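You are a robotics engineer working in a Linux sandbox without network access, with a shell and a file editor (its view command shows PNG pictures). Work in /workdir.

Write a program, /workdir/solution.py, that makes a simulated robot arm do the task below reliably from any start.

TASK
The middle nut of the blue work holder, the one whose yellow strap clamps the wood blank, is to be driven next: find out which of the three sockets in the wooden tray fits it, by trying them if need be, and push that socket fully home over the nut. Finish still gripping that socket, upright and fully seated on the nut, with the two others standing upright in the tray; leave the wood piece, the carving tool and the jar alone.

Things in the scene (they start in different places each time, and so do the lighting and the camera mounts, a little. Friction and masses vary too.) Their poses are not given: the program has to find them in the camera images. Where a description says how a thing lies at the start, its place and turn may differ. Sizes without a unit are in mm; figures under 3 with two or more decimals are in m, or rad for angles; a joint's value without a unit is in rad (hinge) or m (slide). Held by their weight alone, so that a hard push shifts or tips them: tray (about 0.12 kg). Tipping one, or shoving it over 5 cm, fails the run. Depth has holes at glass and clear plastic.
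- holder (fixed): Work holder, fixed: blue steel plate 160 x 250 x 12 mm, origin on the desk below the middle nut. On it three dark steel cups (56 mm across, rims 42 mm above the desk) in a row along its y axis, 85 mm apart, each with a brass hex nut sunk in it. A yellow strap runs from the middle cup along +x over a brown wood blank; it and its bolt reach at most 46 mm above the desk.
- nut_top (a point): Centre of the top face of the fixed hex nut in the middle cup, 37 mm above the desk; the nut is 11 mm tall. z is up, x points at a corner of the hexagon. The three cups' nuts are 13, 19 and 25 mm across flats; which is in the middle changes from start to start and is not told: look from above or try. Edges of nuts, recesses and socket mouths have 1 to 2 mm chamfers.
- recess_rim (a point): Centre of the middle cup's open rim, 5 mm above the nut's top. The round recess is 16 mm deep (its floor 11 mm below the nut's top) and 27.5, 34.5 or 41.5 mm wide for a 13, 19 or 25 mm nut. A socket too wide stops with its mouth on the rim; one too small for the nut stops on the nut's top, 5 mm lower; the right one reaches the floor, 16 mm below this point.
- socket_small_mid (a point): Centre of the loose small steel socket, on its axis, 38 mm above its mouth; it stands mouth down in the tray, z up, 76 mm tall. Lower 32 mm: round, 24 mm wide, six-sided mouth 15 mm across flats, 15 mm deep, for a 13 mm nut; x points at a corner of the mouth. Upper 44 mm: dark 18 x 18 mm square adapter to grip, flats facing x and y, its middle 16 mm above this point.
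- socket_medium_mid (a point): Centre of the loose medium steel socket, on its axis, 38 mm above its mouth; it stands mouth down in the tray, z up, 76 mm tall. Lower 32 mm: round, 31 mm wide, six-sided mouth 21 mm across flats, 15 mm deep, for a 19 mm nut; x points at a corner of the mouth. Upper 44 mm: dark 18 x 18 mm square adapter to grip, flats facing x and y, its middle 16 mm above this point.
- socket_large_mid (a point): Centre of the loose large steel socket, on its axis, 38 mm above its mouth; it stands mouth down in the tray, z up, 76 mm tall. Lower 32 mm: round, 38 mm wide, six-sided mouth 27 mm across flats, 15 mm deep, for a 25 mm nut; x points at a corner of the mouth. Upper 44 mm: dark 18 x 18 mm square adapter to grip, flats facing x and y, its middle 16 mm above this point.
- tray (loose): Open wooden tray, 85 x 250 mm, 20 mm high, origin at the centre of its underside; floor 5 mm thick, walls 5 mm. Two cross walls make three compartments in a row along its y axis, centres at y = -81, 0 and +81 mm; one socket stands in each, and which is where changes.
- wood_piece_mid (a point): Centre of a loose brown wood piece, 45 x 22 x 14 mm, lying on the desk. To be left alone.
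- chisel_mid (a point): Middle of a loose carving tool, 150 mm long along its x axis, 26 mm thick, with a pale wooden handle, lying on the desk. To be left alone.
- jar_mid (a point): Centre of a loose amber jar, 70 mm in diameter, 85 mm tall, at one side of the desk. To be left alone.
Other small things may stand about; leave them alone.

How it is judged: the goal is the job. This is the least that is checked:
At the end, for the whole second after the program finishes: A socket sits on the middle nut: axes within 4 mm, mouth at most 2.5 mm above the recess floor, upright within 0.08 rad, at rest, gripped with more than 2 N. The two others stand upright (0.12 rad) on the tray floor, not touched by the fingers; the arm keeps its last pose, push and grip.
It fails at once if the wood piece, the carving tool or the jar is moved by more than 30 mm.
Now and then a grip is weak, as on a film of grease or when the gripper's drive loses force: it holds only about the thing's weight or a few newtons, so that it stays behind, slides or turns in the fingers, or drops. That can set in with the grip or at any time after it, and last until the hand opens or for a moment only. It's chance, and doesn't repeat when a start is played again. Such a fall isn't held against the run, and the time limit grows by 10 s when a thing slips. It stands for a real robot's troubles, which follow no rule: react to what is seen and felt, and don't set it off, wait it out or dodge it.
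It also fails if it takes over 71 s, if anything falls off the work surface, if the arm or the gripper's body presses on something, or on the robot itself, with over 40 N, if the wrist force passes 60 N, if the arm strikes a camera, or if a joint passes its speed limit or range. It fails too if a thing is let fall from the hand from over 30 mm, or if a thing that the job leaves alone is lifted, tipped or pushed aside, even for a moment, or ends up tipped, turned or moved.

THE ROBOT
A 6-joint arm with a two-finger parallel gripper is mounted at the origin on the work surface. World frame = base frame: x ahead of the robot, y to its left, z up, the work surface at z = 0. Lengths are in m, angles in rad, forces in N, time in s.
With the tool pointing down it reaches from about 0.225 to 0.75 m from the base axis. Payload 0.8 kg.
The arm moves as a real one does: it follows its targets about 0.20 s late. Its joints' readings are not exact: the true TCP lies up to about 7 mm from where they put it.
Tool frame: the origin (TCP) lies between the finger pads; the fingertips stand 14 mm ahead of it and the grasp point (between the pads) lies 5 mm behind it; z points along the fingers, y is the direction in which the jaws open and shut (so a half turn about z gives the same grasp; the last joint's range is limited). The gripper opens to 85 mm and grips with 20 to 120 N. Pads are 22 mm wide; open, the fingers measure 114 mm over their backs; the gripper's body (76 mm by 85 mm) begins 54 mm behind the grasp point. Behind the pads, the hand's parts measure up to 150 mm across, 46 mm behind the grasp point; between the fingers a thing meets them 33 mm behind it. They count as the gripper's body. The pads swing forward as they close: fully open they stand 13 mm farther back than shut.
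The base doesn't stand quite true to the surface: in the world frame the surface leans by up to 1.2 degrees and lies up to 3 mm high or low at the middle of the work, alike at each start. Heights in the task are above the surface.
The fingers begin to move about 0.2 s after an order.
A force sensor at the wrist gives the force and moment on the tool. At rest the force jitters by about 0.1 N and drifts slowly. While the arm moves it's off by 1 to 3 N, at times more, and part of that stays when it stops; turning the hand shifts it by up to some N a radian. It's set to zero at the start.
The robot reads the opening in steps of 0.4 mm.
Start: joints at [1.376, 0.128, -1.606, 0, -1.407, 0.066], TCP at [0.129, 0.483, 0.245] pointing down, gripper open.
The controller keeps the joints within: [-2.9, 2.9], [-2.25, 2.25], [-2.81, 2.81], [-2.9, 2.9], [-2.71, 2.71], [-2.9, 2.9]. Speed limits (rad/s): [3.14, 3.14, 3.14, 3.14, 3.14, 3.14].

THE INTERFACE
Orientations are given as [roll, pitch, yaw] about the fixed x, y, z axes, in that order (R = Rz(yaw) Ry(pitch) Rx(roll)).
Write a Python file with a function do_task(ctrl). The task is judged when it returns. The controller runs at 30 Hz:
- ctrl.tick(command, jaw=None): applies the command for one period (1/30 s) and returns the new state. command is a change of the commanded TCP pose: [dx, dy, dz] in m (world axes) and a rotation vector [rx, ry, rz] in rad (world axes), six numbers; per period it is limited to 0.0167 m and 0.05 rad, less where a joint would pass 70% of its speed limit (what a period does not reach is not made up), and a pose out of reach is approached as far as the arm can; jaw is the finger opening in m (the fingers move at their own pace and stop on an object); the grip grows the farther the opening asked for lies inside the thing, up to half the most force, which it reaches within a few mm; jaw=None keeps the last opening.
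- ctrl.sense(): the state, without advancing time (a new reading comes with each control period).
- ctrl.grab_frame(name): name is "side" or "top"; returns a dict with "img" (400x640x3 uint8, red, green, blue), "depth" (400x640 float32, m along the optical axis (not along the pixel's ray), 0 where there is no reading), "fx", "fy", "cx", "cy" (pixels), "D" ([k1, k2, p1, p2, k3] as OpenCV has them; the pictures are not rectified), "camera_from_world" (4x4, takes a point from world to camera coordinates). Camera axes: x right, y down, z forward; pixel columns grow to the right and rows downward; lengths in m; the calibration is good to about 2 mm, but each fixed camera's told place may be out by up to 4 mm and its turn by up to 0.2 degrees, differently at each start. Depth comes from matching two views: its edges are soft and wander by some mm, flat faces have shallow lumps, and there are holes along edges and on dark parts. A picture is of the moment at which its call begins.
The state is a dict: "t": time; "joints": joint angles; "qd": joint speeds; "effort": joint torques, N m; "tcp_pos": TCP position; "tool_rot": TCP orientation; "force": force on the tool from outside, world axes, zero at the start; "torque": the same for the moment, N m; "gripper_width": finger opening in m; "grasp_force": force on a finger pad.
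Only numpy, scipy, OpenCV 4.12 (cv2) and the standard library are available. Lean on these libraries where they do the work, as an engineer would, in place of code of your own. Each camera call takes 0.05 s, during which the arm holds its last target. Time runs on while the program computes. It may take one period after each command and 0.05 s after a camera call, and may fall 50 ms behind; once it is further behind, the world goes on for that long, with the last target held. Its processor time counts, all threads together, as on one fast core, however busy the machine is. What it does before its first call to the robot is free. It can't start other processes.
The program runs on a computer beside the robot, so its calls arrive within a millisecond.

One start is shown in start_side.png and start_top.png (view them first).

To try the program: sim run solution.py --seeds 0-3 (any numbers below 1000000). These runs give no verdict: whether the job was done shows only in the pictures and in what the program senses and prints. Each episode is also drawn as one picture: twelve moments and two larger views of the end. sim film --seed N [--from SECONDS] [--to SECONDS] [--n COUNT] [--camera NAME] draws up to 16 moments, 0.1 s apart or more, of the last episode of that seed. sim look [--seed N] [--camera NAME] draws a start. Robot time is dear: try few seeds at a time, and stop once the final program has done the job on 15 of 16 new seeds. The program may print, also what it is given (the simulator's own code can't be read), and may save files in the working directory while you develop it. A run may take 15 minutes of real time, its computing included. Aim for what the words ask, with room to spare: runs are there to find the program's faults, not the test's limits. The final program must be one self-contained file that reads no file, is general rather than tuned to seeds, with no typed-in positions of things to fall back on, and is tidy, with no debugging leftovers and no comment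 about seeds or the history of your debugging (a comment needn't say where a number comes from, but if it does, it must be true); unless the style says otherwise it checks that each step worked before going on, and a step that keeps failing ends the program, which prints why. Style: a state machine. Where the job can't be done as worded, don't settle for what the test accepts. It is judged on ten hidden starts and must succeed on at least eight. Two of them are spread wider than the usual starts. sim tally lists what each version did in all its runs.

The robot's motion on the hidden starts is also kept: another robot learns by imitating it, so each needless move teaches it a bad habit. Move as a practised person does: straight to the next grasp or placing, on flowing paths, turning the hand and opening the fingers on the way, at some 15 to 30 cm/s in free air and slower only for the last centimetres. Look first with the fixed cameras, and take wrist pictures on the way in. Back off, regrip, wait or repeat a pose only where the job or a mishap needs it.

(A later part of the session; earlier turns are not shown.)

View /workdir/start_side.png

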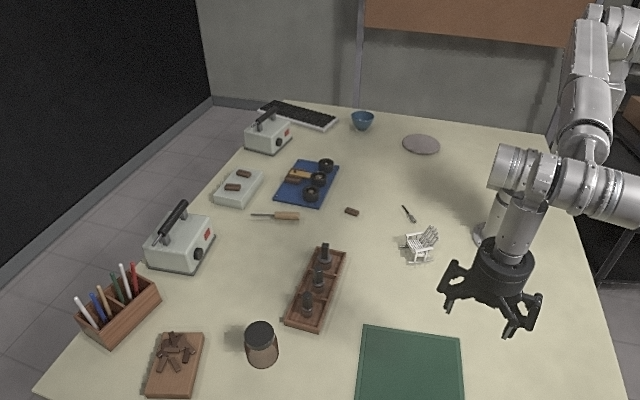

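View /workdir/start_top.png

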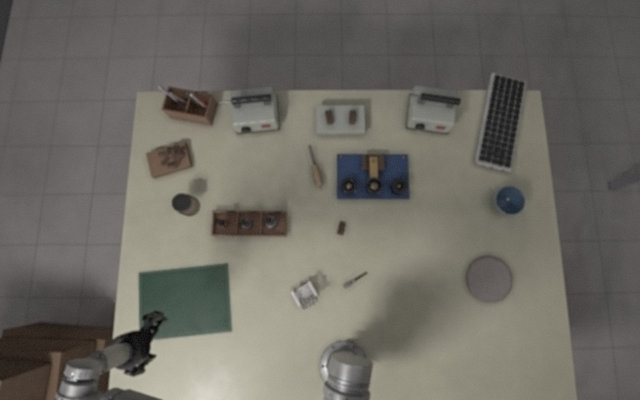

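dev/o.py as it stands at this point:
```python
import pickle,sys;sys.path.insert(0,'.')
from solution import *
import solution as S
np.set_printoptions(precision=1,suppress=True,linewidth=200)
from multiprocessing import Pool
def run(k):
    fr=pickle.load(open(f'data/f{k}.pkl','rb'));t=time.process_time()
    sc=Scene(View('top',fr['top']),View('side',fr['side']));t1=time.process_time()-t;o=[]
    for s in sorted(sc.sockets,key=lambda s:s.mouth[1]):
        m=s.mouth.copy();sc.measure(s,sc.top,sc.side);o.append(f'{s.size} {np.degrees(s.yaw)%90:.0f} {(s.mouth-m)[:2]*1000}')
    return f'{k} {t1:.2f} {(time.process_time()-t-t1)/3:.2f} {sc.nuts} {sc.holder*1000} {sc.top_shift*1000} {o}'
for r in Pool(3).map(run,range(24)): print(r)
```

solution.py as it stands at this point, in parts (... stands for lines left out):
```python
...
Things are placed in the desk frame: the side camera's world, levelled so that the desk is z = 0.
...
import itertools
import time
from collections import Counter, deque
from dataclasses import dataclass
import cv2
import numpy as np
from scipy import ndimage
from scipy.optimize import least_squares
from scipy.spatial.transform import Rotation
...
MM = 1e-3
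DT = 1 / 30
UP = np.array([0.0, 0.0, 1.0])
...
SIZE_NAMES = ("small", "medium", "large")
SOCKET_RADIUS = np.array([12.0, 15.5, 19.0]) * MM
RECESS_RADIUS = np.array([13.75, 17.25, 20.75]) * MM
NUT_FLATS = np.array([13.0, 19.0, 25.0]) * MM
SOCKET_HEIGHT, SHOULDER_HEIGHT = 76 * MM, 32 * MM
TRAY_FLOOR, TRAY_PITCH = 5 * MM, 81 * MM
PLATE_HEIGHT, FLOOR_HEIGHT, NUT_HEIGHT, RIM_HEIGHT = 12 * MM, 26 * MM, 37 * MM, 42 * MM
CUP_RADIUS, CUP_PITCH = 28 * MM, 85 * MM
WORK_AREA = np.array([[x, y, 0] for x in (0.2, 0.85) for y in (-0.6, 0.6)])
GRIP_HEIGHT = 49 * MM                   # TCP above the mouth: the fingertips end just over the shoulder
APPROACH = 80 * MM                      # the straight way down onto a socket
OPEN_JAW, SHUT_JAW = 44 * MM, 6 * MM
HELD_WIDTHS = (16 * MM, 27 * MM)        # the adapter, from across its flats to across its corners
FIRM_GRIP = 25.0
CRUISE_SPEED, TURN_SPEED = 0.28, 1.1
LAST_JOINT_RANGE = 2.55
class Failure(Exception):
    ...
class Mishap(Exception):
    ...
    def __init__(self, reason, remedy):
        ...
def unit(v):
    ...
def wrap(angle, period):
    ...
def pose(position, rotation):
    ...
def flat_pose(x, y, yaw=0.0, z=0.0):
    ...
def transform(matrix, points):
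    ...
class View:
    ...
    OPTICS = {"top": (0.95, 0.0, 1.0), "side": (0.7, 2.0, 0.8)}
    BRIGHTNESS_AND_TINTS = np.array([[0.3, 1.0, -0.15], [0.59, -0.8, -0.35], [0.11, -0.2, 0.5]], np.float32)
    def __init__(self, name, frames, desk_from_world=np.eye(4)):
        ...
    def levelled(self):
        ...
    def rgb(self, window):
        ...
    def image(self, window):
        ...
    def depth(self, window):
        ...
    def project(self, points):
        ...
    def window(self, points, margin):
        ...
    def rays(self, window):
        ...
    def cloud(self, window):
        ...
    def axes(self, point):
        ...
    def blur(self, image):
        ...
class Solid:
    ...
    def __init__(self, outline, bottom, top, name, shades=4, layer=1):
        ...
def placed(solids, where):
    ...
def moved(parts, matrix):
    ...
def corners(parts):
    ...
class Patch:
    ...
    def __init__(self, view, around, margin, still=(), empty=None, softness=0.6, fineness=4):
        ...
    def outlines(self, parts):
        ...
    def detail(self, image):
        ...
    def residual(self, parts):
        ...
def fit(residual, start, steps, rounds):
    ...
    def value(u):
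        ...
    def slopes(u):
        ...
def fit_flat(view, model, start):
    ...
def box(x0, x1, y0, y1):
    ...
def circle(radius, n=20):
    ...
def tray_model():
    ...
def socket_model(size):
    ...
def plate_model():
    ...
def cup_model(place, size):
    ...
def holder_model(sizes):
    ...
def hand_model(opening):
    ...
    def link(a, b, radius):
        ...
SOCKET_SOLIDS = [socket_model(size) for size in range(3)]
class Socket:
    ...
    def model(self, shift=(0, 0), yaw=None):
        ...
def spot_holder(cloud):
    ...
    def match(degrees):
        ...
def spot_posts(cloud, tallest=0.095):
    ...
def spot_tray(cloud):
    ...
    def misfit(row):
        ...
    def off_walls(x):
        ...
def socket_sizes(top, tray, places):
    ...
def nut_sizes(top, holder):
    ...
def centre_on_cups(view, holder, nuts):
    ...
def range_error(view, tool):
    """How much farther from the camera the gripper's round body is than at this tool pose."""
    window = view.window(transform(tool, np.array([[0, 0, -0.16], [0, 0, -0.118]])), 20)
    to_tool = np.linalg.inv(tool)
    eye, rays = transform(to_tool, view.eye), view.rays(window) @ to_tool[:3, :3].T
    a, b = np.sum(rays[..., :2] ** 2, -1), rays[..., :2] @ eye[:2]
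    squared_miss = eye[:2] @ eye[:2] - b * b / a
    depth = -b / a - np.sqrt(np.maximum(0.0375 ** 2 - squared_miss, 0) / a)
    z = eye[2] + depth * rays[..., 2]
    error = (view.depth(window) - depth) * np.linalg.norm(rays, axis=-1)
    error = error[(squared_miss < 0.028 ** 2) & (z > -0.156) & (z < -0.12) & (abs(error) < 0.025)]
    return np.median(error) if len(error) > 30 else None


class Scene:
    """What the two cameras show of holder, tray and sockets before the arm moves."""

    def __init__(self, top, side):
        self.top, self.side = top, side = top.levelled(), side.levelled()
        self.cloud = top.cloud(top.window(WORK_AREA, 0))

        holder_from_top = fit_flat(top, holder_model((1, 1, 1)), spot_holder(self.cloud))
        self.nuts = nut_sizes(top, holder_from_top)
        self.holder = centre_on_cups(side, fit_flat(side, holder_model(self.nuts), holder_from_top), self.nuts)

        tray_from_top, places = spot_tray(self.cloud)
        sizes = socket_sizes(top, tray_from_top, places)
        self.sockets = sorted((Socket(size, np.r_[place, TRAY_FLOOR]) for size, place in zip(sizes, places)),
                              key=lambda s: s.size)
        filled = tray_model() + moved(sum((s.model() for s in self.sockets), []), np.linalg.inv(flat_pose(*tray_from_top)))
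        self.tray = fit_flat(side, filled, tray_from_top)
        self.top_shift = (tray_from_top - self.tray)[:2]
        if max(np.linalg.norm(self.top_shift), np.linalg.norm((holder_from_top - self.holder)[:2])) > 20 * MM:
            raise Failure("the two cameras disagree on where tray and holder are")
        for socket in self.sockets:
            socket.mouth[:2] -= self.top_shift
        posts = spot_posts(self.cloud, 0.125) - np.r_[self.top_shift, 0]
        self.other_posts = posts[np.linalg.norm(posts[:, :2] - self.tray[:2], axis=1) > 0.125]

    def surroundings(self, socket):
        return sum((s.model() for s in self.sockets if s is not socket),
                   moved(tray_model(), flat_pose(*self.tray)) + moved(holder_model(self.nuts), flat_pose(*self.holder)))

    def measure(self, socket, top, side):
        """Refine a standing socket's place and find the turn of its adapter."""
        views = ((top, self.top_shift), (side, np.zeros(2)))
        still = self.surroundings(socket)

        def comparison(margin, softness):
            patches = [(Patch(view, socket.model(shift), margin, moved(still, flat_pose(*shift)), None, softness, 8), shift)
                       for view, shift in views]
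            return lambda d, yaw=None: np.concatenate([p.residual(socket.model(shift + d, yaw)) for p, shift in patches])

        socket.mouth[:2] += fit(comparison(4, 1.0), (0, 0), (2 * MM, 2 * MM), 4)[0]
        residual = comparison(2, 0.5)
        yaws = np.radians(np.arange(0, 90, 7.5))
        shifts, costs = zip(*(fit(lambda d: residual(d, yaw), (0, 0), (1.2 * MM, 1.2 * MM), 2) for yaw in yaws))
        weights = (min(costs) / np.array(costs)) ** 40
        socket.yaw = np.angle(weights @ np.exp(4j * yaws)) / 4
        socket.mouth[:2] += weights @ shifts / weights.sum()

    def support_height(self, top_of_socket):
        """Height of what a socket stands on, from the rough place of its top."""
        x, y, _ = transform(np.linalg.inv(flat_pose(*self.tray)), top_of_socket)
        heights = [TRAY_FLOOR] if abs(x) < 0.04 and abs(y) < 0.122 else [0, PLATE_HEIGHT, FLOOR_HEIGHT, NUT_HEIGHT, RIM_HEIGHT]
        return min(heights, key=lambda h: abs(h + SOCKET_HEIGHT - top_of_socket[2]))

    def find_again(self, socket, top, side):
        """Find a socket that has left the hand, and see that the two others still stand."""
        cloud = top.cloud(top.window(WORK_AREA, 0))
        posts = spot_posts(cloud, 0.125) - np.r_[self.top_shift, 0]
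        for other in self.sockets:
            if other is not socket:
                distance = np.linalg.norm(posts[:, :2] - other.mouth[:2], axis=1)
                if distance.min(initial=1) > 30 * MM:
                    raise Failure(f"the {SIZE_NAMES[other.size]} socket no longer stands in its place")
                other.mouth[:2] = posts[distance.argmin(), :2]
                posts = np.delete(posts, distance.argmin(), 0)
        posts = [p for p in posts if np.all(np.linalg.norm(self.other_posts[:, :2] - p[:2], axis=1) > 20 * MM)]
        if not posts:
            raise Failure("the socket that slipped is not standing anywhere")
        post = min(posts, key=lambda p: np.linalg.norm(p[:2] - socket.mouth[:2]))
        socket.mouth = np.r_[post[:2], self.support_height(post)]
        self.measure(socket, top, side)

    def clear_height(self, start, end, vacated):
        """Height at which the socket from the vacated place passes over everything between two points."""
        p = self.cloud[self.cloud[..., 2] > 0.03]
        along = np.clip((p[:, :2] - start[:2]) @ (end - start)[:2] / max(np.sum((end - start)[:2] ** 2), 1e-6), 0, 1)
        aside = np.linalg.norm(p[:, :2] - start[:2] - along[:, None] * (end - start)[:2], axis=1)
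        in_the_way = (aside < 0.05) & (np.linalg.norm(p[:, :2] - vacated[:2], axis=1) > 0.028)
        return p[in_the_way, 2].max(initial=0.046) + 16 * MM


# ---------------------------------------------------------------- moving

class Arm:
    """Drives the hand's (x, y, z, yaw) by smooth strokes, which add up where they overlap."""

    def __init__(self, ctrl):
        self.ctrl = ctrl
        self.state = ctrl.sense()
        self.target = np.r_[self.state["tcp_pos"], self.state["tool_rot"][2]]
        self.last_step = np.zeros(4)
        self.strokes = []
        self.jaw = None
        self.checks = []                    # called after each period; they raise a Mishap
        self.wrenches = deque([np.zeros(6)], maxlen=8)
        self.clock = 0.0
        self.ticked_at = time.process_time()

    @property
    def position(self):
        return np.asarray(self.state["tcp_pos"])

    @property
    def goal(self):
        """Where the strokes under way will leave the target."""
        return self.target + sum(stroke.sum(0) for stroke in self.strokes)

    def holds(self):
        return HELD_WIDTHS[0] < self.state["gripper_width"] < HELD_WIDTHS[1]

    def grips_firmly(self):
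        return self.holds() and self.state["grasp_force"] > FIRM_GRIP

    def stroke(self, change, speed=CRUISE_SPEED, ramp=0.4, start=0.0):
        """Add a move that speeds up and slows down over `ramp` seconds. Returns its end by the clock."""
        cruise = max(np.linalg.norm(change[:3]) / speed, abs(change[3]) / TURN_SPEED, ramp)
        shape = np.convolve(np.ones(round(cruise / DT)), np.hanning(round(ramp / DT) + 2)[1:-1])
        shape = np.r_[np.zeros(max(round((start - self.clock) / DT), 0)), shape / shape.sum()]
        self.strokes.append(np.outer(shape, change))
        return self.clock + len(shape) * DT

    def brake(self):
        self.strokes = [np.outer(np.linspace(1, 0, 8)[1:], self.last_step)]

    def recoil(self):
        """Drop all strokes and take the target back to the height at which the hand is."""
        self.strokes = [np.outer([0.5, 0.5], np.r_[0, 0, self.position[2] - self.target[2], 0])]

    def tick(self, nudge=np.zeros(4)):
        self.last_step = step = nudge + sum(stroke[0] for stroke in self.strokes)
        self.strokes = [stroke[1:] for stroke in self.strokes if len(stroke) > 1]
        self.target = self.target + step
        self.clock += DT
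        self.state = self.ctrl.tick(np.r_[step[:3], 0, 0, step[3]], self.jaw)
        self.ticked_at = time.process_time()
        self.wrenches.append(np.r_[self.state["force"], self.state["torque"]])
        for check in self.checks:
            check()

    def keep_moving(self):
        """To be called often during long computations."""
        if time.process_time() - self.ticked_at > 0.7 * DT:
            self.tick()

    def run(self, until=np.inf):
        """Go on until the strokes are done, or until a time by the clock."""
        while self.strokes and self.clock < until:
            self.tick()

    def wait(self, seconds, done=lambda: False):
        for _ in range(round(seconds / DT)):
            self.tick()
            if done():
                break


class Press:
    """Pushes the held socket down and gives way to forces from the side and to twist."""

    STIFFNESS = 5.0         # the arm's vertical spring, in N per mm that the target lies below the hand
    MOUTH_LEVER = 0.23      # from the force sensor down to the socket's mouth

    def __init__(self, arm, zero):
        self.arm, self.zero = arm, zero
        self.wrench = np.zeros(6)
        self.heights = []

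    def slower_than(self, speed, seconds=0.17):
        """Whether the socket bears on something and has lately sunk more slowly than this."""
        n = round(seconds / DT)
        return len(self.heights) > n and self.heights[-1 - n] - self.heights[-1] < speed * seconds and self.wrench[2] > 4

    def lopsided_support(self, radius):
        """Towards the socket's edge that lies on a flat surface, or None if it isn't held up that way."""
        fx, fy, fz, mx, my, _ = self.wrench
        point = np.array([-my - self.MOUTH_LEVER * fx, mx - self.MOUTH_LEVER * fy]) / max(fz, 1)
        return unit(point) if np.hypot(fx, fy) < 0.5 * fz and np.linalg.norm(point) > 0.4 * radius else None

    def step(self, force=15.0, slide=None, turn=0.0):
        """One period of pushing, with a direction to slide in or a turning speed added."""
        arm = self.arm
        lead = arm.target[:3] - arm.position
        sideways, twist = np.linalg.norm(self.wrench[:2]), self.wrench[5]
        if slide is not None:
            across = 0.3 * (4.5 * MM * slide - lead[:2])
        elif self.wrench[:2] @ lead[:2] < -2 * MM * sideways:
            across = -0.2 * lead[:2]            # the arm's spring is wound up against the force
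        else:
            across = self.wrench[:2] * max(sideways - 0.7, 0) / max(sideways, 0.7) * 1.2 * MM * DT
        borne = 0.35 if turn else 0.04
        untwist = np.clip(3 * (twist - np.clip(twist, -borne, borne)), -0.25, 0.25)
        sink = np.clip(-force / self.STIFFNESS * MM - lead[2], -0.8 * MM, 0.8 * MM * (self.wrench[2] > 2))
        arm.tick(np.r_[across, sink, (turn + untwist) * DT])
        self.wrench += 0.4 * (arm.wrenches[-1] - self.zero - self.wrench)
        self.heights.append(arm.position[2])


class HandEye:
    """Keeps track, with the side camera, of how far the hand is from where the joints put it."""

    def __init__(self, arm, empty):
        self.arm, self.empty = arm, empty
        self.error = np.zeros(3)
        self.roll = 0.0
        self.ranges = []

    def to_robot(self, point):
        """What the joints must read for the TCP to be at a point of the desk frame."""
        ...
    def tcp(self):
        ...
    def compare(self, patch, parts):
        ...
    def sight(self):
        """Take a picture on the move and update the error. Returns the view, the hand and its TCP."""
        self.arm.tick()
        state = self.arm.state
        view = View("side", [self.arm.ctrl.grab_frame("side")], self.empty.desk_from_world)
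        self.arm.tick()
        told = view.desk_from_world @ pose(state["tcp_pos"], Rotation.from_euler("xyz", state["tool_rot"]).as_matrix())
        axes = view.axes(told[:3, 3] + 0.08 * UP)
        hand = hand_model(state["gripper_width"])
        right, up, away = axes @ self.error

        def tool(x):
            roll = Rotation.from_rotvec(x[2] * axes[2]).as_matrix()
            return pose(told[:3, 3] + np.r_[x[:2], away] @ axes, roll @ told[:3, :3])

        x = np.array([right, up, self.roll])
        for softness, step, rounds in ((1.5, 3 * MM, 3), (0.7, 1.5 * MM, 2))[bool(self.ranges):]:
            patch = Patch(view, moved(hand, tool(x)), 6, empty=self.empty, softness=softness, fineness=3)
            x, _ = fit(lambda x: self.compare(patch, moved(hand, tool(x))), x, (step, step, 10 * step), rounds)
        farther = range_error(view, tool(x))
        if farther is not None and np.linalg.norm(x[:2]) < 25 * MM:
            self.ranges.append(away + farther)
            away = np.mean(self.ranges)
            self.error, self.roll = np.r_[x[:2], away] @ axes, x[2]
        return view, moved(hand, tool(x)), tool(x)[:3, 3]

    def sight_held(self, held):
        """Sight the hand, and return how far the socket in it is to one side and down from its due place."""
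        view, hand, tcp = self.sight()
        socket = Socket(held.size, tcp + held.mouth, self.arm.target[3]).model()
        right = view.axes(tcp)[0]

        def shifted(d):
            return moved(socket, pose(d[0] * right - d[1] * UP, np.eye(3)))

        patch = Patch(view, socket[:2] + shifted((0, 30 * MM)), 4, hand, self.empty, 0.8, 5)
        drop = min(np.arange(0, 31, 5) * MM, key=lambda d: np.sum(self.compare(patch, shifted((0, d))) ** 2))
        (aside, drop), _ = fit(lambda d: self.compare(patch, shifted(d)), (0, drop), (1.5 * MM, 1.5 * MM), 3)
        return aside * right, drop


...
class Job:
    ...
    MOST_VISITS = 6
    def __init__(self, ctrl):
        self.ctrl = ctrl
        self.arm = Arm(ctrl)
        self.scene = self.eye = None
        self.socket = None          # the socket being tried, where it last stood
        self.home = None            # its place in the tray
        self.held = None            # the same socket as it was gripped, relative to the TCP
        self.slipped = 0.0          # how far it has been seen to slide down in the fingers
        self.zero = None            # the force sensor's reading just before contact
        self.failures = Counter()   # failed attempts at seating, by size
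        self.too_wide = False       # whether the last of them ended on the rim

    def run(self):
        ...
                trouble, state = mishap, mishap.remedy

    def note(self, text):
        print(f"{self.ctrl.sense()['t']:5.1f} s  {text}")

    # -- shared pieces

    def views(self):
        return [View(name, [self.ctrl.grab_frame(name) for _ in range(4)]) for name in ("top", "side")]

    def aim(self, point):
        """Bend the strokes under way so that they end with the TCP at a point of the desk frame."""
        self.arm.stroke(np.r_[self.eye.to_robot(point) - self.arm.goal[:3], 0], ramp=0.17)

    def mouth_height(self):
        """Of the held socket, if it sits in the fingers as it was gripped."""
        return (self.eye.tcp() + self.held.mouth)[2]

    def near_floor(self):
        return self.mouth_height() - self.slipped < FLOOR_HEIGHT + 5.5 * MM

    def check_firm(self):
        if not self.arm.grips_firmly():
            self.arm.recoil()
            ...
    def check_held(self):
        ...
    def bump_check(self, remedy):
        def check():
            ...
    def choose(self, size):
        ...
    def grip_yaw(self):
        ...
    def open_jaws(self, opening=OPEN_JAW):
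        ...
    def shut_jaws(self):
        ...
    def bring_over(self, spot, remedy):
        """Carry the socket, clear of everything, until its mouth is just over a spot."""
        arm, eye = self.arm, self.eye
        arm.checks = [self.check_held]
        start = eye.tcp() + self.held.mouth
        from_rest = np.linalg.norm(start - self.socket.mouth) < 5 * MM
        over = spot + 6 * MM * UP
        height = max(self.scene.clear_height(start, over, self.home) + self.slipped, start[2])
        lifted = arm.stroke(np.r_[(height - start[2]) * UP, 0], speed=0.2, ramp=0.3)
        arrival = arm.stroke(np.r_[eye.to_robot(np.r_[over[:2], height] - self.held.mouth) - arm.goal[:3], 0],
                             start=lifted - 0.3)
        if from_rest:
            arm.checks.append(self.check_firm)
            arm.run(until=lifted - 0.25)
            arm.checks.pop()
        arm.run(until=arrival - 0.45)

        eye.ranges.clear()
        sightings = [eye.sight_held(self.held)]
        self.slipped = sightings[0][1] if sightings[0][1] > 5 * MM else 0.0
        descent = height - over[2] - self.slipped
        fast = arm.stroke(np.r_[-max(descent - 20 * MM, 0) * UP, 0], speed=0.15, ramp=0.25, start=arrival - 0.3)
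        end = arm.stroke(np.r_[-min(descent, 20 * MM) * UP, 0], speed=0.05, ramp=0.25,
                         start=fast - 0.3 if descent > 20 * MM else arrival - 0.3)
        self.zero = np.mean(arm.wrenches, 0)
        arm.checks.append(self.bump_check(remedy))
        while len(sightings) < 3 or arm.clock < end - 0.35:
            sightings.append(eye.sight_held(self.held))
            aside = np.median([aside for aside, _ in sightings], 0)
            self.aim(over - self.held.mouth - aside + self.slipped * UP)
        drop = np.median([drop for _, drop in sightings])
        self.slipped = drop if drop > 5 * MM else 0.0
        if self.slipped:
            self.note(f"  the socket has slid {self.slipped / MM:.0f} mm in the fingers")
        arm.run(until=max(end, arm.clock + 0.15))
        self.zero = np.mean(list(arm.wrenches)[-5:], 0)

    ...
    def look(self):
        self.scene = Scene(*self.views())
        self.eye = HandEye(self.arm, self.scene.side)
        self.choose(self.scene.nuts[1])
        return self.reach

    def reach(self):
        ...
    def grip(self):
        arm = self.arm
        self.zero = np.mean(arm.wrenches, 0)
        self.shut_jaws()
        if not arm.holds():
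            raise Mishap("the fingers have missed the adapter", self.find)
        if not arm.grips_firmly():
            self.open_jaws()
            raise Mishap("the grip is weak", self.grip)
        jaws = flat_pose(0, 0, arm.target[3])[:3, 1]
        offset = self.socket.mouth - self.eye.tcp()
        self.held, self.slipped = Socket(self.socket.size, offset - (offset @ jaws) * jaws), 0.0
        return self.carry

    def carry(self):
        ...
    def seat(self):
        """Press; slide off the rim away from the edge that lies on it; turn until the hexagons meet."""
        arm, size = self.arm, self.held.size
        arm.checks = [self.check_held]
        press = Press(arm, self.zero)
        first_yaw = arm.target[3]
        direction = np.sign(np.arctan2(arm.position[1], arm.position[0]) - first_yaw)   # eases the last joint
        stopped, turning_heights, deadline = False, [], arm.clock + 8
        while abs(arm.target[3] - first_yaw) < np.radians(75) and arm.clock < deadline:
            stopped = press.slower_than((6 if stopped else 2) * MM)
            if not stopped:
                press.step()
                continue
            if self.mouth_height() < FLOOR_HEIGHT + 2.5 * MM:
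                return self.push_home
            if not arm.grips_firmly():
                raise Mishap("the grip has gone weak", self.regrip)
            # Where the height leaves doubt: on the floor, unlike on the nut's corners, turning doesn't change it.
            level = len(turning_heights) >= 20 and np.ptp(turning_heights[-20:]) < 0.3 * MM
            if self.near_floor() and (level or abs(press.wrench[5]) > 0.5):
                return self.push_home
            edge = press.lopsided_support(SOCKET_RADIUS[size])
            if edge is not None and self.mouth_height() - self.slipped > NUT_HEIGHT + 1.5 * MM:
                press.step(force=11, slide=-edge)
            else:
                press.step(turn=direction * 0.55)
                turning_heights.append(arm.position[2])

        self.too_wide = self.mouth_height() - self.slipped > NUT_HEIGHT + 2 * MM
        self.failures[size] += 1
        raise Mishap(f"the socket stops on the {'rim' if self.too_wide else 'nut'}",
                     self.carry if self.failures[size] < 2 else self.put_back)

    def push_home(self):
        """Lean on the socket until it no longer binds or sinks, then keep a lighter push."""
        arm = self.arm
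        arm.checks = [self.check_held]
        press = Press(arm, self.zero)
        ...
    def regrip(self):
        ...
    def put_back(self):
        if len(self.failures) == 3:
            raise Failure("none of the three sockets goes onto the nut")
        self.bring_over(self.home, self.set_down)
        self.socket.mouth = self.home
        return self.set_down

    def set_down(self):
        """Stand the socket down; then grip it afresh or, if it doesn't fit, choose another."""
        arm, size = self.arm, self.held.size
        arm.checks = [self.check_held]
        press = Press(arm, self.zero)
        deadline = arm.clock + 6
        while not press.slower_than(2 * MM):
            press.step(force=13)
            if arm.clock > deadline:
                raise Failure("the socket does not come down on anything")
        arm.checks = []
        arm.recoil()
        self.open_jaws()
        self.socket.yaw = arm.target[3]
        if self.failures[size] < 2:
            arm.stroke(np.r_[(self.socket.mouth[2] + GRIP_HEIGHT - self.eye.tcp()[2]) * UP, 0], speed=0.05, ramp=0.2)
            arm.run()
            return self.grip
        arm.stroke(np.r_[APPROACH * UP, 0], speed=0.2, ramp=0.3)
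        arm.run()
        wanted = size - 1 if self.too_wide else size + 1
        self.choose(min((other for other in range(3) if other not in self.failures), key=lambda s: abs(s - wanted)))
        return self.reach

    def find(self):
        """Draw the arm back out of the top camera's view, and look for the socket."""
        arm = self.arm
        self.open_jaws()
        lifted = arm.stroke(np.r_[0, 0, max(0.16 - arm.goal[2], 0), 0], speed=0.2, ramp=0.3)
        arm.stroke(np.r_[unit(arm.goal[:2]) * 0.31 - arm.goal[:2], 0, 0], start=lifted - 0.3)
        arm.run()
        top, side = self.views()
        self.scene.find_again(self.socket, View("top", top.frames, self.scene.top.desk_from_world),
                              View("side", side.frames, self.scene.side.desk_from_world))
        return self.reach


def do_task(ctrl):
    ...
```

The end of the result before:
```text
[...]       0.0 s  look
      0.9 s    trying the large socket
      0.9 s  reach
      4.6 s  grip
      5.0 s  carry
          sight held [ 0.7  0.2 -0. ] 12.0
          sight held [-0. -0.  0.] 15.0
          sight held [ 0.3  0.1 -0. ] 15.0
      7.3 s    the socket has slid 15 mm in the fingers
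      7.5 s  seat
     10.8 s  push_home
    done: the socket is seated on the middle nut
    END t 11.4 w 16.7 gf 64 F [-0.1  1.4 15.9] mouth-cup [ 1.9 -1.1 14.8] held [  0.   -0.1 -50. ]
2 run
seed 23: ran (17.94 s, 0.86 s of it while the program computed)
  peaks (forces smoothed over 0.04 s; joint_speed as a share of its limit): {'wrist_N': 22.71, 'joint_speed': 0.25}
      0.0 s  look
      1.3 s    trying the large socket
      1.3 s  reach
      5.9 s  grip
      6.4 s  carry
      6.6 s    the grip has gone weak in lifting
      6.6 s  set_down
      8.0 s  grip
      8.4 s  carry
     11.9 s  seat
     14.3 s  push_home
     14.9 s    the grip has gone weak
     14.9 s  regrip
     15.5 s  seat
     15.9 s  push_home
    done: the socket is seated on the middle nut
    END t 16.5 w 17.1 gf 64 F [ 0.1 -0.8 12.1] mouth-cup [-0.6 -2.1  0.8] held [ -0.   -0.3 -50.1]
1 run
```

```bash
cd /workdir; export OPENBLAS_NUM_THREADS=1; python3 - <<'E'
s=open('solution.py').read()
def rep(a,b):
    global s
    assert a in s,a
    s=s.replace(a,b)
rep('''        self.failures = Counter()   # failed attempts at seating, by size
        self.too_wide = False       # whether the last of them ended on the rim
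''','''        self.stops = {}             # by size: the lowest height reached in each failed attempt at seating
''')
rep('''        self.too_wide = self.mouth_height() - self.slipped > NUT_HEIGHT + 2 * MM
        self.failures[size] += 1
        raise Mishap(f"the socket stops on the {'rim' if self.too_wide else 'nut'}",
                     self.carry if self.failures[size] < 2 else self.put_back)
''','''        lowest = self.mouth_height() - self.slipped + min(press.heights) - arm.position[2]
        self.stops.setdefault(size, []).append(lowest)
        raise Mishap(f"the socket stops {(lowest - FLOOR_HEIGHT) / MM:.0f} mm short",
                     self.put_back if self.ruled_out(size) else self.carry)
''')
rep("len(self.failures) == 3","len(self.stops) == 3")
rep("if self.failures[size] < 2:\n            arm.stroke","if not self.ruled_out(size):\n            arm.stroke")
rep("wanted = size - 1 if self.too_wide else size + 1","stopped_on_rim = min(self.stops[size]) > (RIM_HEIGHT + NUT_HEIGHT) / 2\n        wanted = size - 1 if stopped_on_rim else size + 1")
rep("not in self.failures","not in self.stops")
rep("    def near_floor(self):","    def ruled_out(self, size):\n        return len(self.stops.get(size, ())) >= 2\n\n    def near_floor(self):")
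rep('''        if farther is not None and np.linalg.norm(x[:2]) < 25 * MM:
            self.ranges.append(away + farther)
            away = np.mean(self.ranges)
''','''        if np.linalg.norm(x[:2]) < 25 * MM:
            if farther is not None:
                self.ranges.append(away + farther)
                away = np.mean(self.ranges)
''')
rep('''        self.scene = Scene(*self.views())
''','''        try:
            self.scene = Scene(*self.views())
        except Failure as failure:
            raise Mishap(str(failure), self.look)
''')
rep("    def views(self):\n        return [View(name, [self.ctrl.grab_frame(name) for _ in range(4)]) for name in (\"top\", \"side\")]",
"    def frames(self, name):\n        return [self.ctrl.grab_frame(name) for _ in range(4)]")
rep("Scene(*self.views())","Scene(View(\"top\", self.frames(\"top\")), View(\"side\", self.frames(\"side\")))")
rep('''        top, side = self.views()
        self.scene.find_again(self.socket, View("top", top.frames, self.scene.top.desk_from_world),
                              View("side", side.frames, self.scene.side.desk_from_world))
''','''        top, side = (View(v.name, self.frames(v.name), v.desk_from_world) for v in (self.scene.top, self.scene.side))
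        self.scene.find_again(self.socket, top, side)
''')
rep('''        sightings = [eye.sight_held(self.held)]
        self.slipped = sightings[0][1] if sightings[0][1] > 5 * MM else 0.0
''','''        asides, drops = [], []

        def sight():
            aside, drop = eye.sight_held(self.held)
            asides.append(aside)
            drops.append(drop)
            self.slipped = np.median(drops) if np.median(drops) > 4 * MM else 0.0

        sight()
''')
rep('''        while len(sightings) < 3 or arm.clock < end - 0.35:
            sightings.append(eye.sight_held(self.held))
            aside = np.median([aside for aside, _ in sightings], 0)
            self.aim(over - self.held.mouth - aside + self.slipped * UP)
        drop = np.median([drop for _, drop in sightings])
        self.slipped = drop if drop > 5 * MM else 0.0
''','''        while len(drops) < 3 or arm.clock < end - 0.35:
            sight()
            self.aim(over - self.held.mouth - np.median(asides, 0) + self.slipped * UP)
''')
rep("        return aside * right, drop\n","        return aside * right - self.NEARER * np.cross(UP, right), drop\n")
rep('''from where the joints put it."""

''','''from where the joints put it."""

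    NEARER = 1.4 * MM       # a held socket tends to be this much nearer the camera than it seems

''')
rep('''        if not arm.grips_firmly():
            raise Mishap("the grip has gone weak", self.regrip)
        return None
''','''        if not arm.grips_firmly():
            raise Mishap("the grip has gone weak", self.regrip)
        self.note(f"  at rest, mouth {(self.mouth_height() - self.slipped) / MM:.1f} mm above the desk "
                  f"(the floor is at {FLOOR_HEIGHT / MM:.0f}), pushed with {press.wrench[2]:.0f} N, "
                  f"gripped with {arm.state['grasp_force']:.0f} N at {arm.state['gripper_width'] / MM:.1f} mm")
        return None
''')
open('solution.py','w').write(s)
E
sed -i 's/self.failures/self.stops/' dev/f_*.py
cat > dev/m.py <<'E'
import pickle,sys;sys.path.insert(0,'.')
from solution import *
np.set_printoptions(precision=1,suppress=True,linewidth=200)
N=[];T=[];X=[]
for k in range(24):
    fr=pickle.load(open(f'data/f{k}.pkl','rb'));v=View('top',fr['top']).levelled();cl=v.cloud(v.window(WORK_AREA,0));tr,row=spot_tray(cl)
    lab,_=ndimage.label(cl[...,2]>.055)
    for b in ndimage.value_indices(lab,ignore_value=0).values():
        p=cl[b]
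        if np.linalg.norm(row-p[:,:2].mean(0),axis=1).min()<.015: N.append(len(p));T.append(p[:,2].max()*1000)
    X.append(len(spot_posts(cl)))
print(np.sort(N),np.sort(T),X,sep='\n')
E
python3 dev/m.py; sed -n '/^# -* moving/,$p' solution.py; awk 'length>120' solution.py
```

```text
[24 24 27 27 28 28 28 28 28 29 29 29 29 29 29 30 30 30 30 31 31 31 32 32 32 32 32 32 33 34 34 34 34 34 34 35 35 35 35 36 36 36 36 37 37 37 38 38 38 38 38 38 38 38 38 39 39 39 40 40 40 41 42 43 43 43
 44 44 44 46 47 55]
[77.3 78.7 78.8 78.8 78.9 78.9 79.2 79.2 79.3 79.3 79.3 79.4 79.4 79.4 79.4 79.5 79.5 79.6 79.7 79.7 79.7 79.7 79.7 79.8 79.9 80.  80.1 80.1 80.1 80.1 80.1 80.1 80.1 80.3 80.3 80.4 80.5 80.5 80.5
 80.5 80.6 80.6 80.6 80.7 80.8 80.9 80.9 81.  81.1 81.1 81.1 81.2 81.3 81.3 81.4 81.4 81.5 81.5 81.5 81.5 81.6 81.7 81.7 81.9 82.  82.1 82.3 82.5 82.5 82.8 83.2 83.3]
[4, 4, 3, 3, 3, 4, 3, 4, 3, 6, 4, 3, 3, 3, 3, 4, 4, 3, 3, 4, 3, 4, 3, 3]
# ---------------------------------------------------------------- moving

class Arm:
    """Drives the hand's (x, y, z, yaw) by smooth strokes, which add up where they overlap."""

    def __init__(self, ctrl):
        self.ctrl = ctrl
        self.state = ctrl.sense()
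        self.target = np.r_[self.state["tcp_pos"], self.state["tool_rot"][2]]
        self.last_step = np.zeros(4)
        self.strokes = []
        self.jaw = None
        self.checks = []                    # called after each period; they raise a Mishap
        self.wrenches = deque([np.zeros(6)], maxlen=8)
        self.clock = 0.0
        self.ticked_at = time.process_time()

    @property
    def position(self):
        return np.asarray(self.state["tcp_pos"])

    @property
    def goal(self):
        """Where the strokes under way will leave the target."""
        return self.target + sum(stroke.sum(0) for stroke in self.strokes)

    def holds(self):
        return HELD_WIDTHS[0] < self.state["gripper_width"] < HELD_WIDTHS[1]

    def grips_firmly(self):
        return self.holds() and self.state["grasp_force"] > FIRM_GRIP

    def stroke(self, change, speed=CRUISE_SPEED, ramp=0.4, start=0.0):
        """Add a move that speeds up and slows down over `ramp` seconds. Returns its end by the clock."""
        cruise = max(np.linalg.norm(change[:3]) / speed, abs(change[3]) / TURN_SPEED, ramp)
        shape = np.convolve(np.ones(round(cruise / DT)), np.hanning(round(ramp / DT) + 2)[1:-1])
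        shape = np.r_[np.zeros(max(round((start - self.clock) / DT), 0)), shape / shape.sum()]
        self.strokes.append(np.outer(shape, change))
        return self.clock + len(shape) * DT

    def brake(self):
        self.strokes = [np.outer(np.linspace(1, 0, 8)[1:], self.last_step)]

    def recoil(self):
        """Drop all strokes and take the target back to the height at which the hand is."""
        self.strokes = [np.outer([0.5, 0.5], np.r_[0, 0, self.position[2] - self.target[2], 0])]

    def tick(self, nudge=np.zeros(4)):
        self.last_step = step = nudge + sum(stroke[0] for stroke in self.strokes)
        self.strokes = [stroke[1:] for stroke in self.strokes if len(stroke) > 1]
        self.target = self.target + step
        self.clock += DT
        self.state = self.ctrl.tick(np.r_[step[:3], 0, 0, step[3]], self.jaw)
        self.ticked_at = time.process_time()
        self.wrenches.append(np.r_[self.state["force"], self.state["torque"]])
        for check in self.checks:
            check()

    def keep_moving(self):
        """To be called often during long computations."""
        if time.process_time() - self.ticked_at > 0.7 * DT:
            self.tick()

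    def run(self, until=np.inf):
        """Go on until the strokes are done, or until a time by the clock."""
        while self.strokes and self.clock < until:
            self.tick()

    def wait(self, seconds, done=lambda: False):
        for _ in range(round(seconds / DT)):
            self.tick()
            if done():
                break


class Press:
    """Pushes the held socket down and gives way to forces from the side and to twist."""

    STIFFNESS = 5.0         # the arm's vertical spring, in N per mm that the target lies below the hand
    MOUTH_LEVER = 0.23      # from the force sensor down to the socket's mouth

    def __init__(self, arm, zero):
        self.arm, self.zero = arm, zero
        self.wrench = np.zeros(6)
        self.heights = []

    def slower_than(self, speed, seconds=0.17):
        """Whether the socket bears on something and has lately sunk more slowly than this."""
        n = round(seconds / DT)
        return len(self.heights) > n and self.heights[-1 - n] - self.heights[-1] < speed * seconds and self.wrench[2] > 4

    def lopsided_support(self, radius):
        """Towards the socket's edge that lies on a flat surface, or None if it isn't held up that way."""
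        fx, fy, fz, mx, my, _ = self.wrench
        point = np.array([-my - self.MOUTH_LEVER * fx, mx - self.MOUTH_LEVER * fy]) / max(fz, 1)
        return unit(point) if np.hypot(fx, fy) < 0.5 * fz and np.linalg.norm(point) > 0.4 * radius else None

    def step(self, force=15.0, slide=None, turn=0.0):
        """One period of pushing, with a direction to slide in or a turning speed added."""
        arm = self.arm
        lead = arm.target[:3] - arm.position
        sideways, twist = np.linalg.norm(self.wrench[:2]), self.wrench[5]
        if slide is not None:
            across = 0.3 * (4.5 * MM * slide - lead[:2])
        elif self.wrench[:2] @ lead[:2] < -2 * MM * sideways:
            across = -0.2 * lead[:2]            # the arm's spring is wound up against the force
        else:
            across = self.wrench[:2] * max(sideways - 0.7, 0) / max(sideways, 0.7) * 1.2 * MM * DT
        borne = 0.35 if turn else 0.04
        untwist = np.clip(3 * (twist - np.clip(twist, -borne, borne)), -0.25, 0.25)
        sink = np.clip(-force / self.STIFFNESS * MM - lead[2], -0.8 * MM, 0.8 * MM * (self.wrench[2] > 2))
        arm.tick(np.r_[across, sink, (turn + untwist) * DT])
        self.wrench += 0.4 * (arm.wrenches[-1] - self.zero - self.wrench)
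        self.heights.append(arm.position[2])


class HandEye:
    """Keeps track, with the side camera, of how far the hand is from where the joints put it."""

    NEARER = 1.4 * MM       # a held socket tends to be this much nearer the camera than it seems

    def __init__(self, arm, empty):
        self.arm, self.empty = arm, empty
        self.error = np.zeros(3)
        self.roll = 0.0
        self.ranges = []

    def to_robot(self, point):
        """What the joints must read for the TCP to be at a point of the desk frame."""
        return transform(np.linalg.inv(self.empty.desk_from_world), point - self.error)

    def tcp(self):
        return transform(self.empty.desk_from_world, self.arm.position) + self.error

    def compare(self, patch, parts):
        self.arm.keep_moving()
        return patch.residual(parts)

    def sight(self):
        """Take a picture on the move and update the error. Returns the view, the hand and its TCP."""
        self.arm.tick()
        state = self.arm.state
        view = View("side", [self.arm.ctrl.grab_frame("side")], self.empty.desk_from_world)
        self.arm.tick()
        told = view.desk_from_world @ pose(state["tcp_pos"], Rotation.from_euler("xyz", state["tool_rot"]).as_matrix())
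        axes = view.axes(told[:3, 3] + 0.08 * UP)
        hand = hand_model(state["gripper_width"])
        right, up, away = axes @ self.error

        def tool(x):
            roll = Rotation.from_rotvec(x[2] * axes[2]).as_matrix()
            return pose(told[:3, 3] + np.r_[x[:2], away] @ axes, roll @ told[:3, :3])

        x = np.array([right, up, self.roll])
        for softness, step, rounds in ((1.5, 3 * MM, 3), (0.7, 1.5 * MM, 2))[bool(self.ranges):]:
            patch = Patch(view, moved(hand, tool(x)), 6, empty=self.empty, softness=softness, fineness=3)
            x, _ = fit(lambda x: self.compare(patch, moved(hand, tool(x))), x, (step, step, 10 * step), rounds)
        farther = range_error(view, tool(x))
        if np.linalg.norm(x[:2]) < 25 * MM:
            if farther is not None:
                self.ranges.append(away + farther)
                away = np.mean(self.ranges)
            self.error, self.roll = np.r_[x[:2], away] @ axes, x[2]
        return view, moved(hand, tool(x)), tool(x)[:3, 3]

    def sight_held(self, held):
        """Sight the hand, and return how far the socket in it is to one side and down from its due place."""
        view, hand, tcp = self.sight()
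        socket = Socket(held.size, tcp + held.mouth, self.arm.target[3]).model()
        right = view.axes(tcp)[0]

        def shifted(d):
            return moved(socket, pose(d[0] * right - d[1] * UP, np.eye(3)))

        patch = Patch(view, socket[:2] + shifted((0, 30 * MM)), 4, hand, self.empty, 0.8, 5)
        drop = min(np.arange(0, 31, 5) * MM, key=lambda d: np.sum(self.compare(patch, shifted((0, d))) ** 2))
        (aside, drop), _ = fit(lambda d: self.compare(patch, shifted(d)), (0, drop), (1.5 * MM, 1.5 * MM), 3)
        return aside * right - self.NEARER * np.cross(UP, right), drop


# ---------------------------------------------------------------- the job

class Job:
    """The state machine. Each state does one step, checks it and returns the next state."""

    MOST_VISITS = 6

    def __init__(self, ctrl):
        self.ctrl = ctrl
        self.arm = Arm(ctrl)
        self.scene = self.eye = None
        self.socket = None          # the socket being tried, where it last stood
        self.home = None            # its place in the tray
        self.held = None            # the same socket as it was gripped, relative to the TCP
        self.slipped = 0.0          # how far it has been seen to slide down in the fingers
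        self.zero = None            # the force sensor's reading just before contact
        self.stops = {}             # by size: the lowest height reached in each failed attempt at seating

    def run(self):
        state, visits, trouble = self.look, Counter(), None
        while state:
            visits[state] += 1
            if visits[state] > self.MOST_VISITS:
                raise Failure(f"'{state.__name__}' keeps failing: {trouble}")
            self.note(state.__name__)
            self.arm.checks = []
            try:
                state = state()
            except Mishap as mishap:
                self.note(f"  {mishap}")
                trouble, state = mishap, mishap.remedy

    def note(self, text):
        print(f"{self.ctrl.sense()['t']:5.1f} s  {text}")

    # -- shared pieces

    def frames(self, name):
        return [self.ctrl.grab_frame(name) for _ in range(4)]

    def aim(self, point):
        """Bend the strokes under way so that they end with the TCP at a point of the desk frame."""
        self.arm.stroke(np.r_[self.eye.to_robot(point) - self.arm.goal[:3], 0], ramp=0.17)

    def mouth_height(self):
        """Of the held socket, if it sits in the fingers as it was gripped."""
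        return (self.eye.tcp() + self.held.mouth)[2]

    def ruled_out(self, size):
        return len(self.stops.get(size, ())) >= 2

    def near_floor(self):
        return self.mouth_height() - self.slipped < FLOOR_HEIGHT + 5.5 * MM

    def check_firm(self):
        if not self.arm.grips_firmly():
            self.arm.recoil()
            raise Mishap("the grip has gone weak in lifting", self.set_down)

    def check_held(self):
        if not self.arm.holds():
            self.arm.brake()
            raise Mishap("the socket has slipped out of the fingers", self.find)

    def bump_check(self, remedy):
        def check():
            if self.arm.wrenches[-1][2] - self.arm.wrenches[0][2] > 6:
                self.arm.recoil()
                raise Mishap("touched something on the way down", remedy)
        return check

    def choose(self, size):
        self.socket = self.scene.sockets[size]
        self.scene.measure(self.socket, self.scene.top, self.scene.side)
        self.home = self.socket.mouth.copy()
        self.note(f"  trying the {SIZE_NAMES[size]} socket")

    def grip_yaw(self):
        """Jaws on the adapter's flats, across the tray, with the least turn that the last joint allows."""
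        across = self.scene.tray[2] + np.pi / 2
        yaws = across + wrap(self.socket.yaw - across, np.pi / 2) + np.pi * np.array([-1, 0, 1])
        bearings = np.array([np.arctan2(p[1], p[0]) for p in (self.socket.mouth, self.scene.holder)])
        allowed = [yaw for yaw in yaws if np.all(abs(bearings - yaw) < LAST_JOINT_RANGE)]
        return min(allowed, key=lambda yaw: abs(yaw - self.arm.goal[3]))

    def open_jaws(self, opening=OPEN_JAW):
        self.arm.jaw = opening
        self.arm.wait(1.0, lambda: self.arm.state["gripper_width"] > opening - 4 * MM)

    def shut_jaws(self):
        self.arm.jaw = SHUT_JAW
        self.arm.wait(0.9, self.arm.grips_firmly)
        self.arm.wait(2 * DT)

    def bring_over(self, spot, remedy):
        """Carry the socket, clear of everything, until its mouth is just over a spot."""
        arm, eye = self.arm, self.eye
        arm.checks = [self.check_held]
        start = eye.tcp() + self.held.mouth
        from_rest = np.linalg.norm(start - self.socket.mouth) < 5 * MM
        over = spot + 6 * MM * UP
        height = max(self.scene.clear_height(start, over, self.home) + self.slipped, start[2])
        lifted = arm.stroke(np.r_[(height - start[2]) * UP, 0], speed=0.2, ramp=0.3)
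        arrival = arm.stroke(np.r_[eye.to_robot(np.r_[over[:2], height] - self.held.mouth) - arm.goal[:3], 0],
                             start=lifted - 0.3)
        if from_rest:
            arm.checks.append(self.check_firm)
            arm.run(until=lifted - 0.25)
            arm.checks.pop()
        arm.run(until=arrival - 0.45)

        eye.ranges.clear()
        asides, drops = [], []

        def sight():
            aside, drop = eye.sight_held(self.held)
            asides.append(aside)
            drops.append(drop)
            self.slipped = np.median(drops) if np.median(drops) > 4 * MM else 0.0

        sight()
        descent = height - over[2] - self.slipped
        fast = arm.stroke(np.r_[-max(descent - 20 * MM, 0) * UP, 0], speed=0.15, ramp=0.25, start=arrival - 0.3)
        end = arm.stroke(np.r_[-min(descent, 20 * MM) * UP, 0], speed=0.05, ramp=0.25,
                         start=fast - 0.3 if descent > 20 * MM else arrival - 0.3)
        self.zero = np.mean(arm.wrenches, 0)
        arm.checks.append(self.bump_check(remedy))
        while len(drops) < 3 or arm.clock < end - 0.35:
            sight()
            self.aim(over - self.held.mouth - np.median(asides, 0) + self.slipped * UP)
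        if self.slipped:
            self.note(f"  the socket has slid {self.slipped / MM:.0f} mm in the fingers")
        arm.run(until=max(end, arm.clock + 0.15))
        self.zero = np.mean(list(arm.wrenches)[-5:], 0)

    # -- states

    def look(self):
        try:
            self.scene = Scene(View("top", self.frames("top")), View("side", self.frames("side")))
        except Failure as failure:
            raise Mishap(str(failure), self.look)
        self.eye = HandEye(self.arm, self.scene.side)
        self.choose(self.scene.nuts[1])
        return self.reach

    def reach(self):
        arm, eye = self.arm, self.eye
        grip_point = self.socket.mouth + GRIP_HEIGHT * UP
        arm.jaw = OPEN_JAW
        arrival = arm.stroke(np.r_[eye.to_robot(grip_point + APPROACH * UP), self.grip_yaw()] - arm.goal, ramp=0.5)
        end = arm.stroke(np.r_[-APPROACH * UP, 0], speed=0.11, start=arrival - 0.3)
        arm.run(until=arrival - 0.35)
        eye.ranges.clear()
        arm.checks = [self.bump_check(self.find)]
        while arm.clock < end - 0.45:
            eye.sight()
            self.aim(grip_point)
        arm.run()
        return self.grip

    def grip(self):
        arm = self.arm
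        self.zero = np.mean(arm.wrenches, 0)
        self.shut_jaws()
        if not arm.holds():
            raise Mishap("the fingers have missed the adapter", self.find)
        if not arm.grips_firmly():
            self.open_jaws()
            raise Mishap("the grip is weak", self.grip)
        jaws = flat_pose(0, 0, arm.target[3])[:3, 1]
        offset = self.socket.mouth - self.eye.tcp()
        self.held, self.slipped = Socket(self.socket.size, offset - (offset @ jaws) * jaws), 0.0
        return self.carry

    def carry(self):
        self.bring_over(np.r_[self.scene.holder[:2], RIM_HEIGHT], self.seat)
        return self.seat

    def seat(self):
        """Press; slide off the rim away from the edge that lies on it; turn until the hexagons meet."""
        arm, size = self.arm, self.held.size
        arm.checks = [self.check_held]
        press = Press(arm, self.zero)
        first_yaw = arm.target[3]
        direction = np.sign(np.arctan2(arm.position[1], arm.position[0]) - first_yaw)   # eases the last joint
        stopped, turning_heights, deadline = False, [], arm.clock + 8
        while abs(arm.target[3] - first_yaw) < np.radians(75) and arm.clock < deadline:
            stopped = press.slower_than((6 if stopped else 2) * MM)
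            if not stopped:
                press.step()
                continue
            if self.mouth_height() < FLOOR_HEIGHT + 2.5 * MM:
                return self.push_home
            if not arm.grips_firmly():
                raise Mishap("the grip has gone weak", self.regrip)
            # Where the height leaves doubt: on the floor, unlike on the nut's corners, turning doesn't change it.
            level = len(turning_heights) >= 20 and np.ptp(turning_heights[-20:]) < 0.3 * MM
            if self.near_floor() and (level or abs(press.wrench[5]) > 0.5):
                return self.push_home
            edge = press.lopsided_support(SOCKET_RADIUS[size])
            if edge is not None and self.mouth_height() - self.slipped > NUT_HEIGHT + 1.5 * MM:
                press.step(force=11, slide=-edge)
            else:
                press.step(turn=direction * 0.55)
                turning_heights.append(arm.position[2])

        lowest = self.mouth_height() - self.slipped + min(press.heights) - arm.position[2]
        self.stops.setdefault(size, []).append(lowest)
        raise Mishap(f"the socket stops {(lowest - FLOOR_HEIGHT) / MM:.0f} mm short",
                     self.put_back if self.ruled_out(size) else self.carry)

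    def push_home(self):
        """Lean on the socket until it no longer binds or sinks, then keep a lighter push."""
        arm = self.arm
        arm.checks = [self.check_held]
        press = Press(arm, self.zero)
        deadline = arm.clock + 3
        while arm.clock < deadline and not (press.slower_than(0.6 * MM, 0.3) and abs(press.wrench[5]) < 0.08):
            press.step(force=20)
        if not (press.slower_than(0.6 * MM, 0.3) and self.near_floor()):
            raise Mishap("the socket is not home", self.seat)
        for _ in range(8):
            press.step(force=10)
        if not arm.grips_firmly():
            raise Mishap("the grip has gone weak", self.regrip)
        self.note(f"  at rest, mouth {(self.mouth_height() - self.slipped) / MM:.1f} mm above the desk "
                  f"(the floor is at {FLOOR_HEIGHT / MM:.0f}), pushed with {press.wrench[2]:.0f} N, "
                  f"gripped with {arm.state['grasp_force']:.0f} N at {arm.state['gripper_width'] / MM:.1f} mm")
        return None

    def regrip(self):
        """Let the socket go where it stands on the cup and take hold of it afresh."""
        self.arm.recoil()
        self.open_jaws(self.arm.state["gripper_width"] + 8 * MM)
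        self.shut_jaws()
        return self.seat

    def put_back(self):
        if len(self.stops) == 3:
            raise Failure("none of the three sockets goes onto the nut")
        self.bring_over(self.home, self.set_down)
        self.socket.mouth = self.home
        return self.set_down

    def set_down(self):
        """Stand the socket down; then grip it afresh or, if it doesn't fit, choose another."""
        arm, size = self.arm, self.held.size
        arm.checks = [self.check_held]
        press = Press(arm, self.zero)
        deadline = arm.clock + 6
        while not press.slower_than(2 * MM):
            press.step(force=13)
            if arm.clock > deadline:
                raise Failure("the socket does not come down on anything")
        arm.checks = []
        arm.recoil()
        self.open_jaws()
        self.socket.yaw = arm.target[3]
        if not self.ruled_out(size):
            arm.stroke(np.r_[(self.socket.mouth[2] + GRIP_HEIGHT - self.eye.tcp()[2]) * UP, 0], speed=0.05, ramp=0.2)
            arm.run()
            return self.grip
        arm.stroke(np.r_[APPROACH * UP, 0], speed=0.2, ramp=0.3)
        arm.run()
        stopped_on_rim = min(self.stops[size]) > (RIM_HEIGHT + NUT_HEIGHT) / 2
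        wanted = size - 1 if stopped_on_rim else size + 1
        self.choose(min((other for other in range(3) if other not in self.stops), key=lambda s: abs(s - wanted)))
        return self.reach

    def find(self):
        """Draw the arm back out of the top camera's view, and look for the socket."""
        arm = self.arm
        self.open_jaws()
        lifted = arm.stroke(np.r_[0, 0, max(0.16 - arm.goal[2], 0), 0], speed=0.2, ramp=0.3)
        arm.stroke(np.r_[unit(arm.goal[:2]) * 0.31 - arm.goal[:2], 0, 0], start=lifted - 0.3)
        arm.run()
        top, side = (View(v.name, self.frames(v.name), v.desk_from_world) for v in (self.scene.top, self.scene.side))
        self.scene.find_again(self.socket, top, side)
        return self.reach


def do_task(ctrl):
    try:
        Job(ctrl).run()
        print("done: the socket is seated on the middle nut")
    except Failure as failure:
        print(f"stopped: {failure}")
        filled = tray_model() + moved(sum((s.model() for s in self.sockets), []), np.linalg.inv(flat_pose(*tray_from_top)))
            patches = [(Patch(view, socket.model(shift), margin, moved(still, flat_pose(*shift)), None, softness, 8), shift)
            return lambda d, yaw=None: np.concatenate([p.residual(socket.model(shift + d, yaw)) for p, shift in patches])
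        heights = [TRAY_FLOOR] if abs(x) < 0.04 and abs(y) < 0.122 else [0, PLATE_HEIGHT, FLOOR_HEIGHT, NUT_HEIGHT, RIM_HEIGHT]
        return len(self.heights) > n and self.heights[-1 - n] - self.heights[-1] < speed * seconds and self.wrench[2] > 4
```

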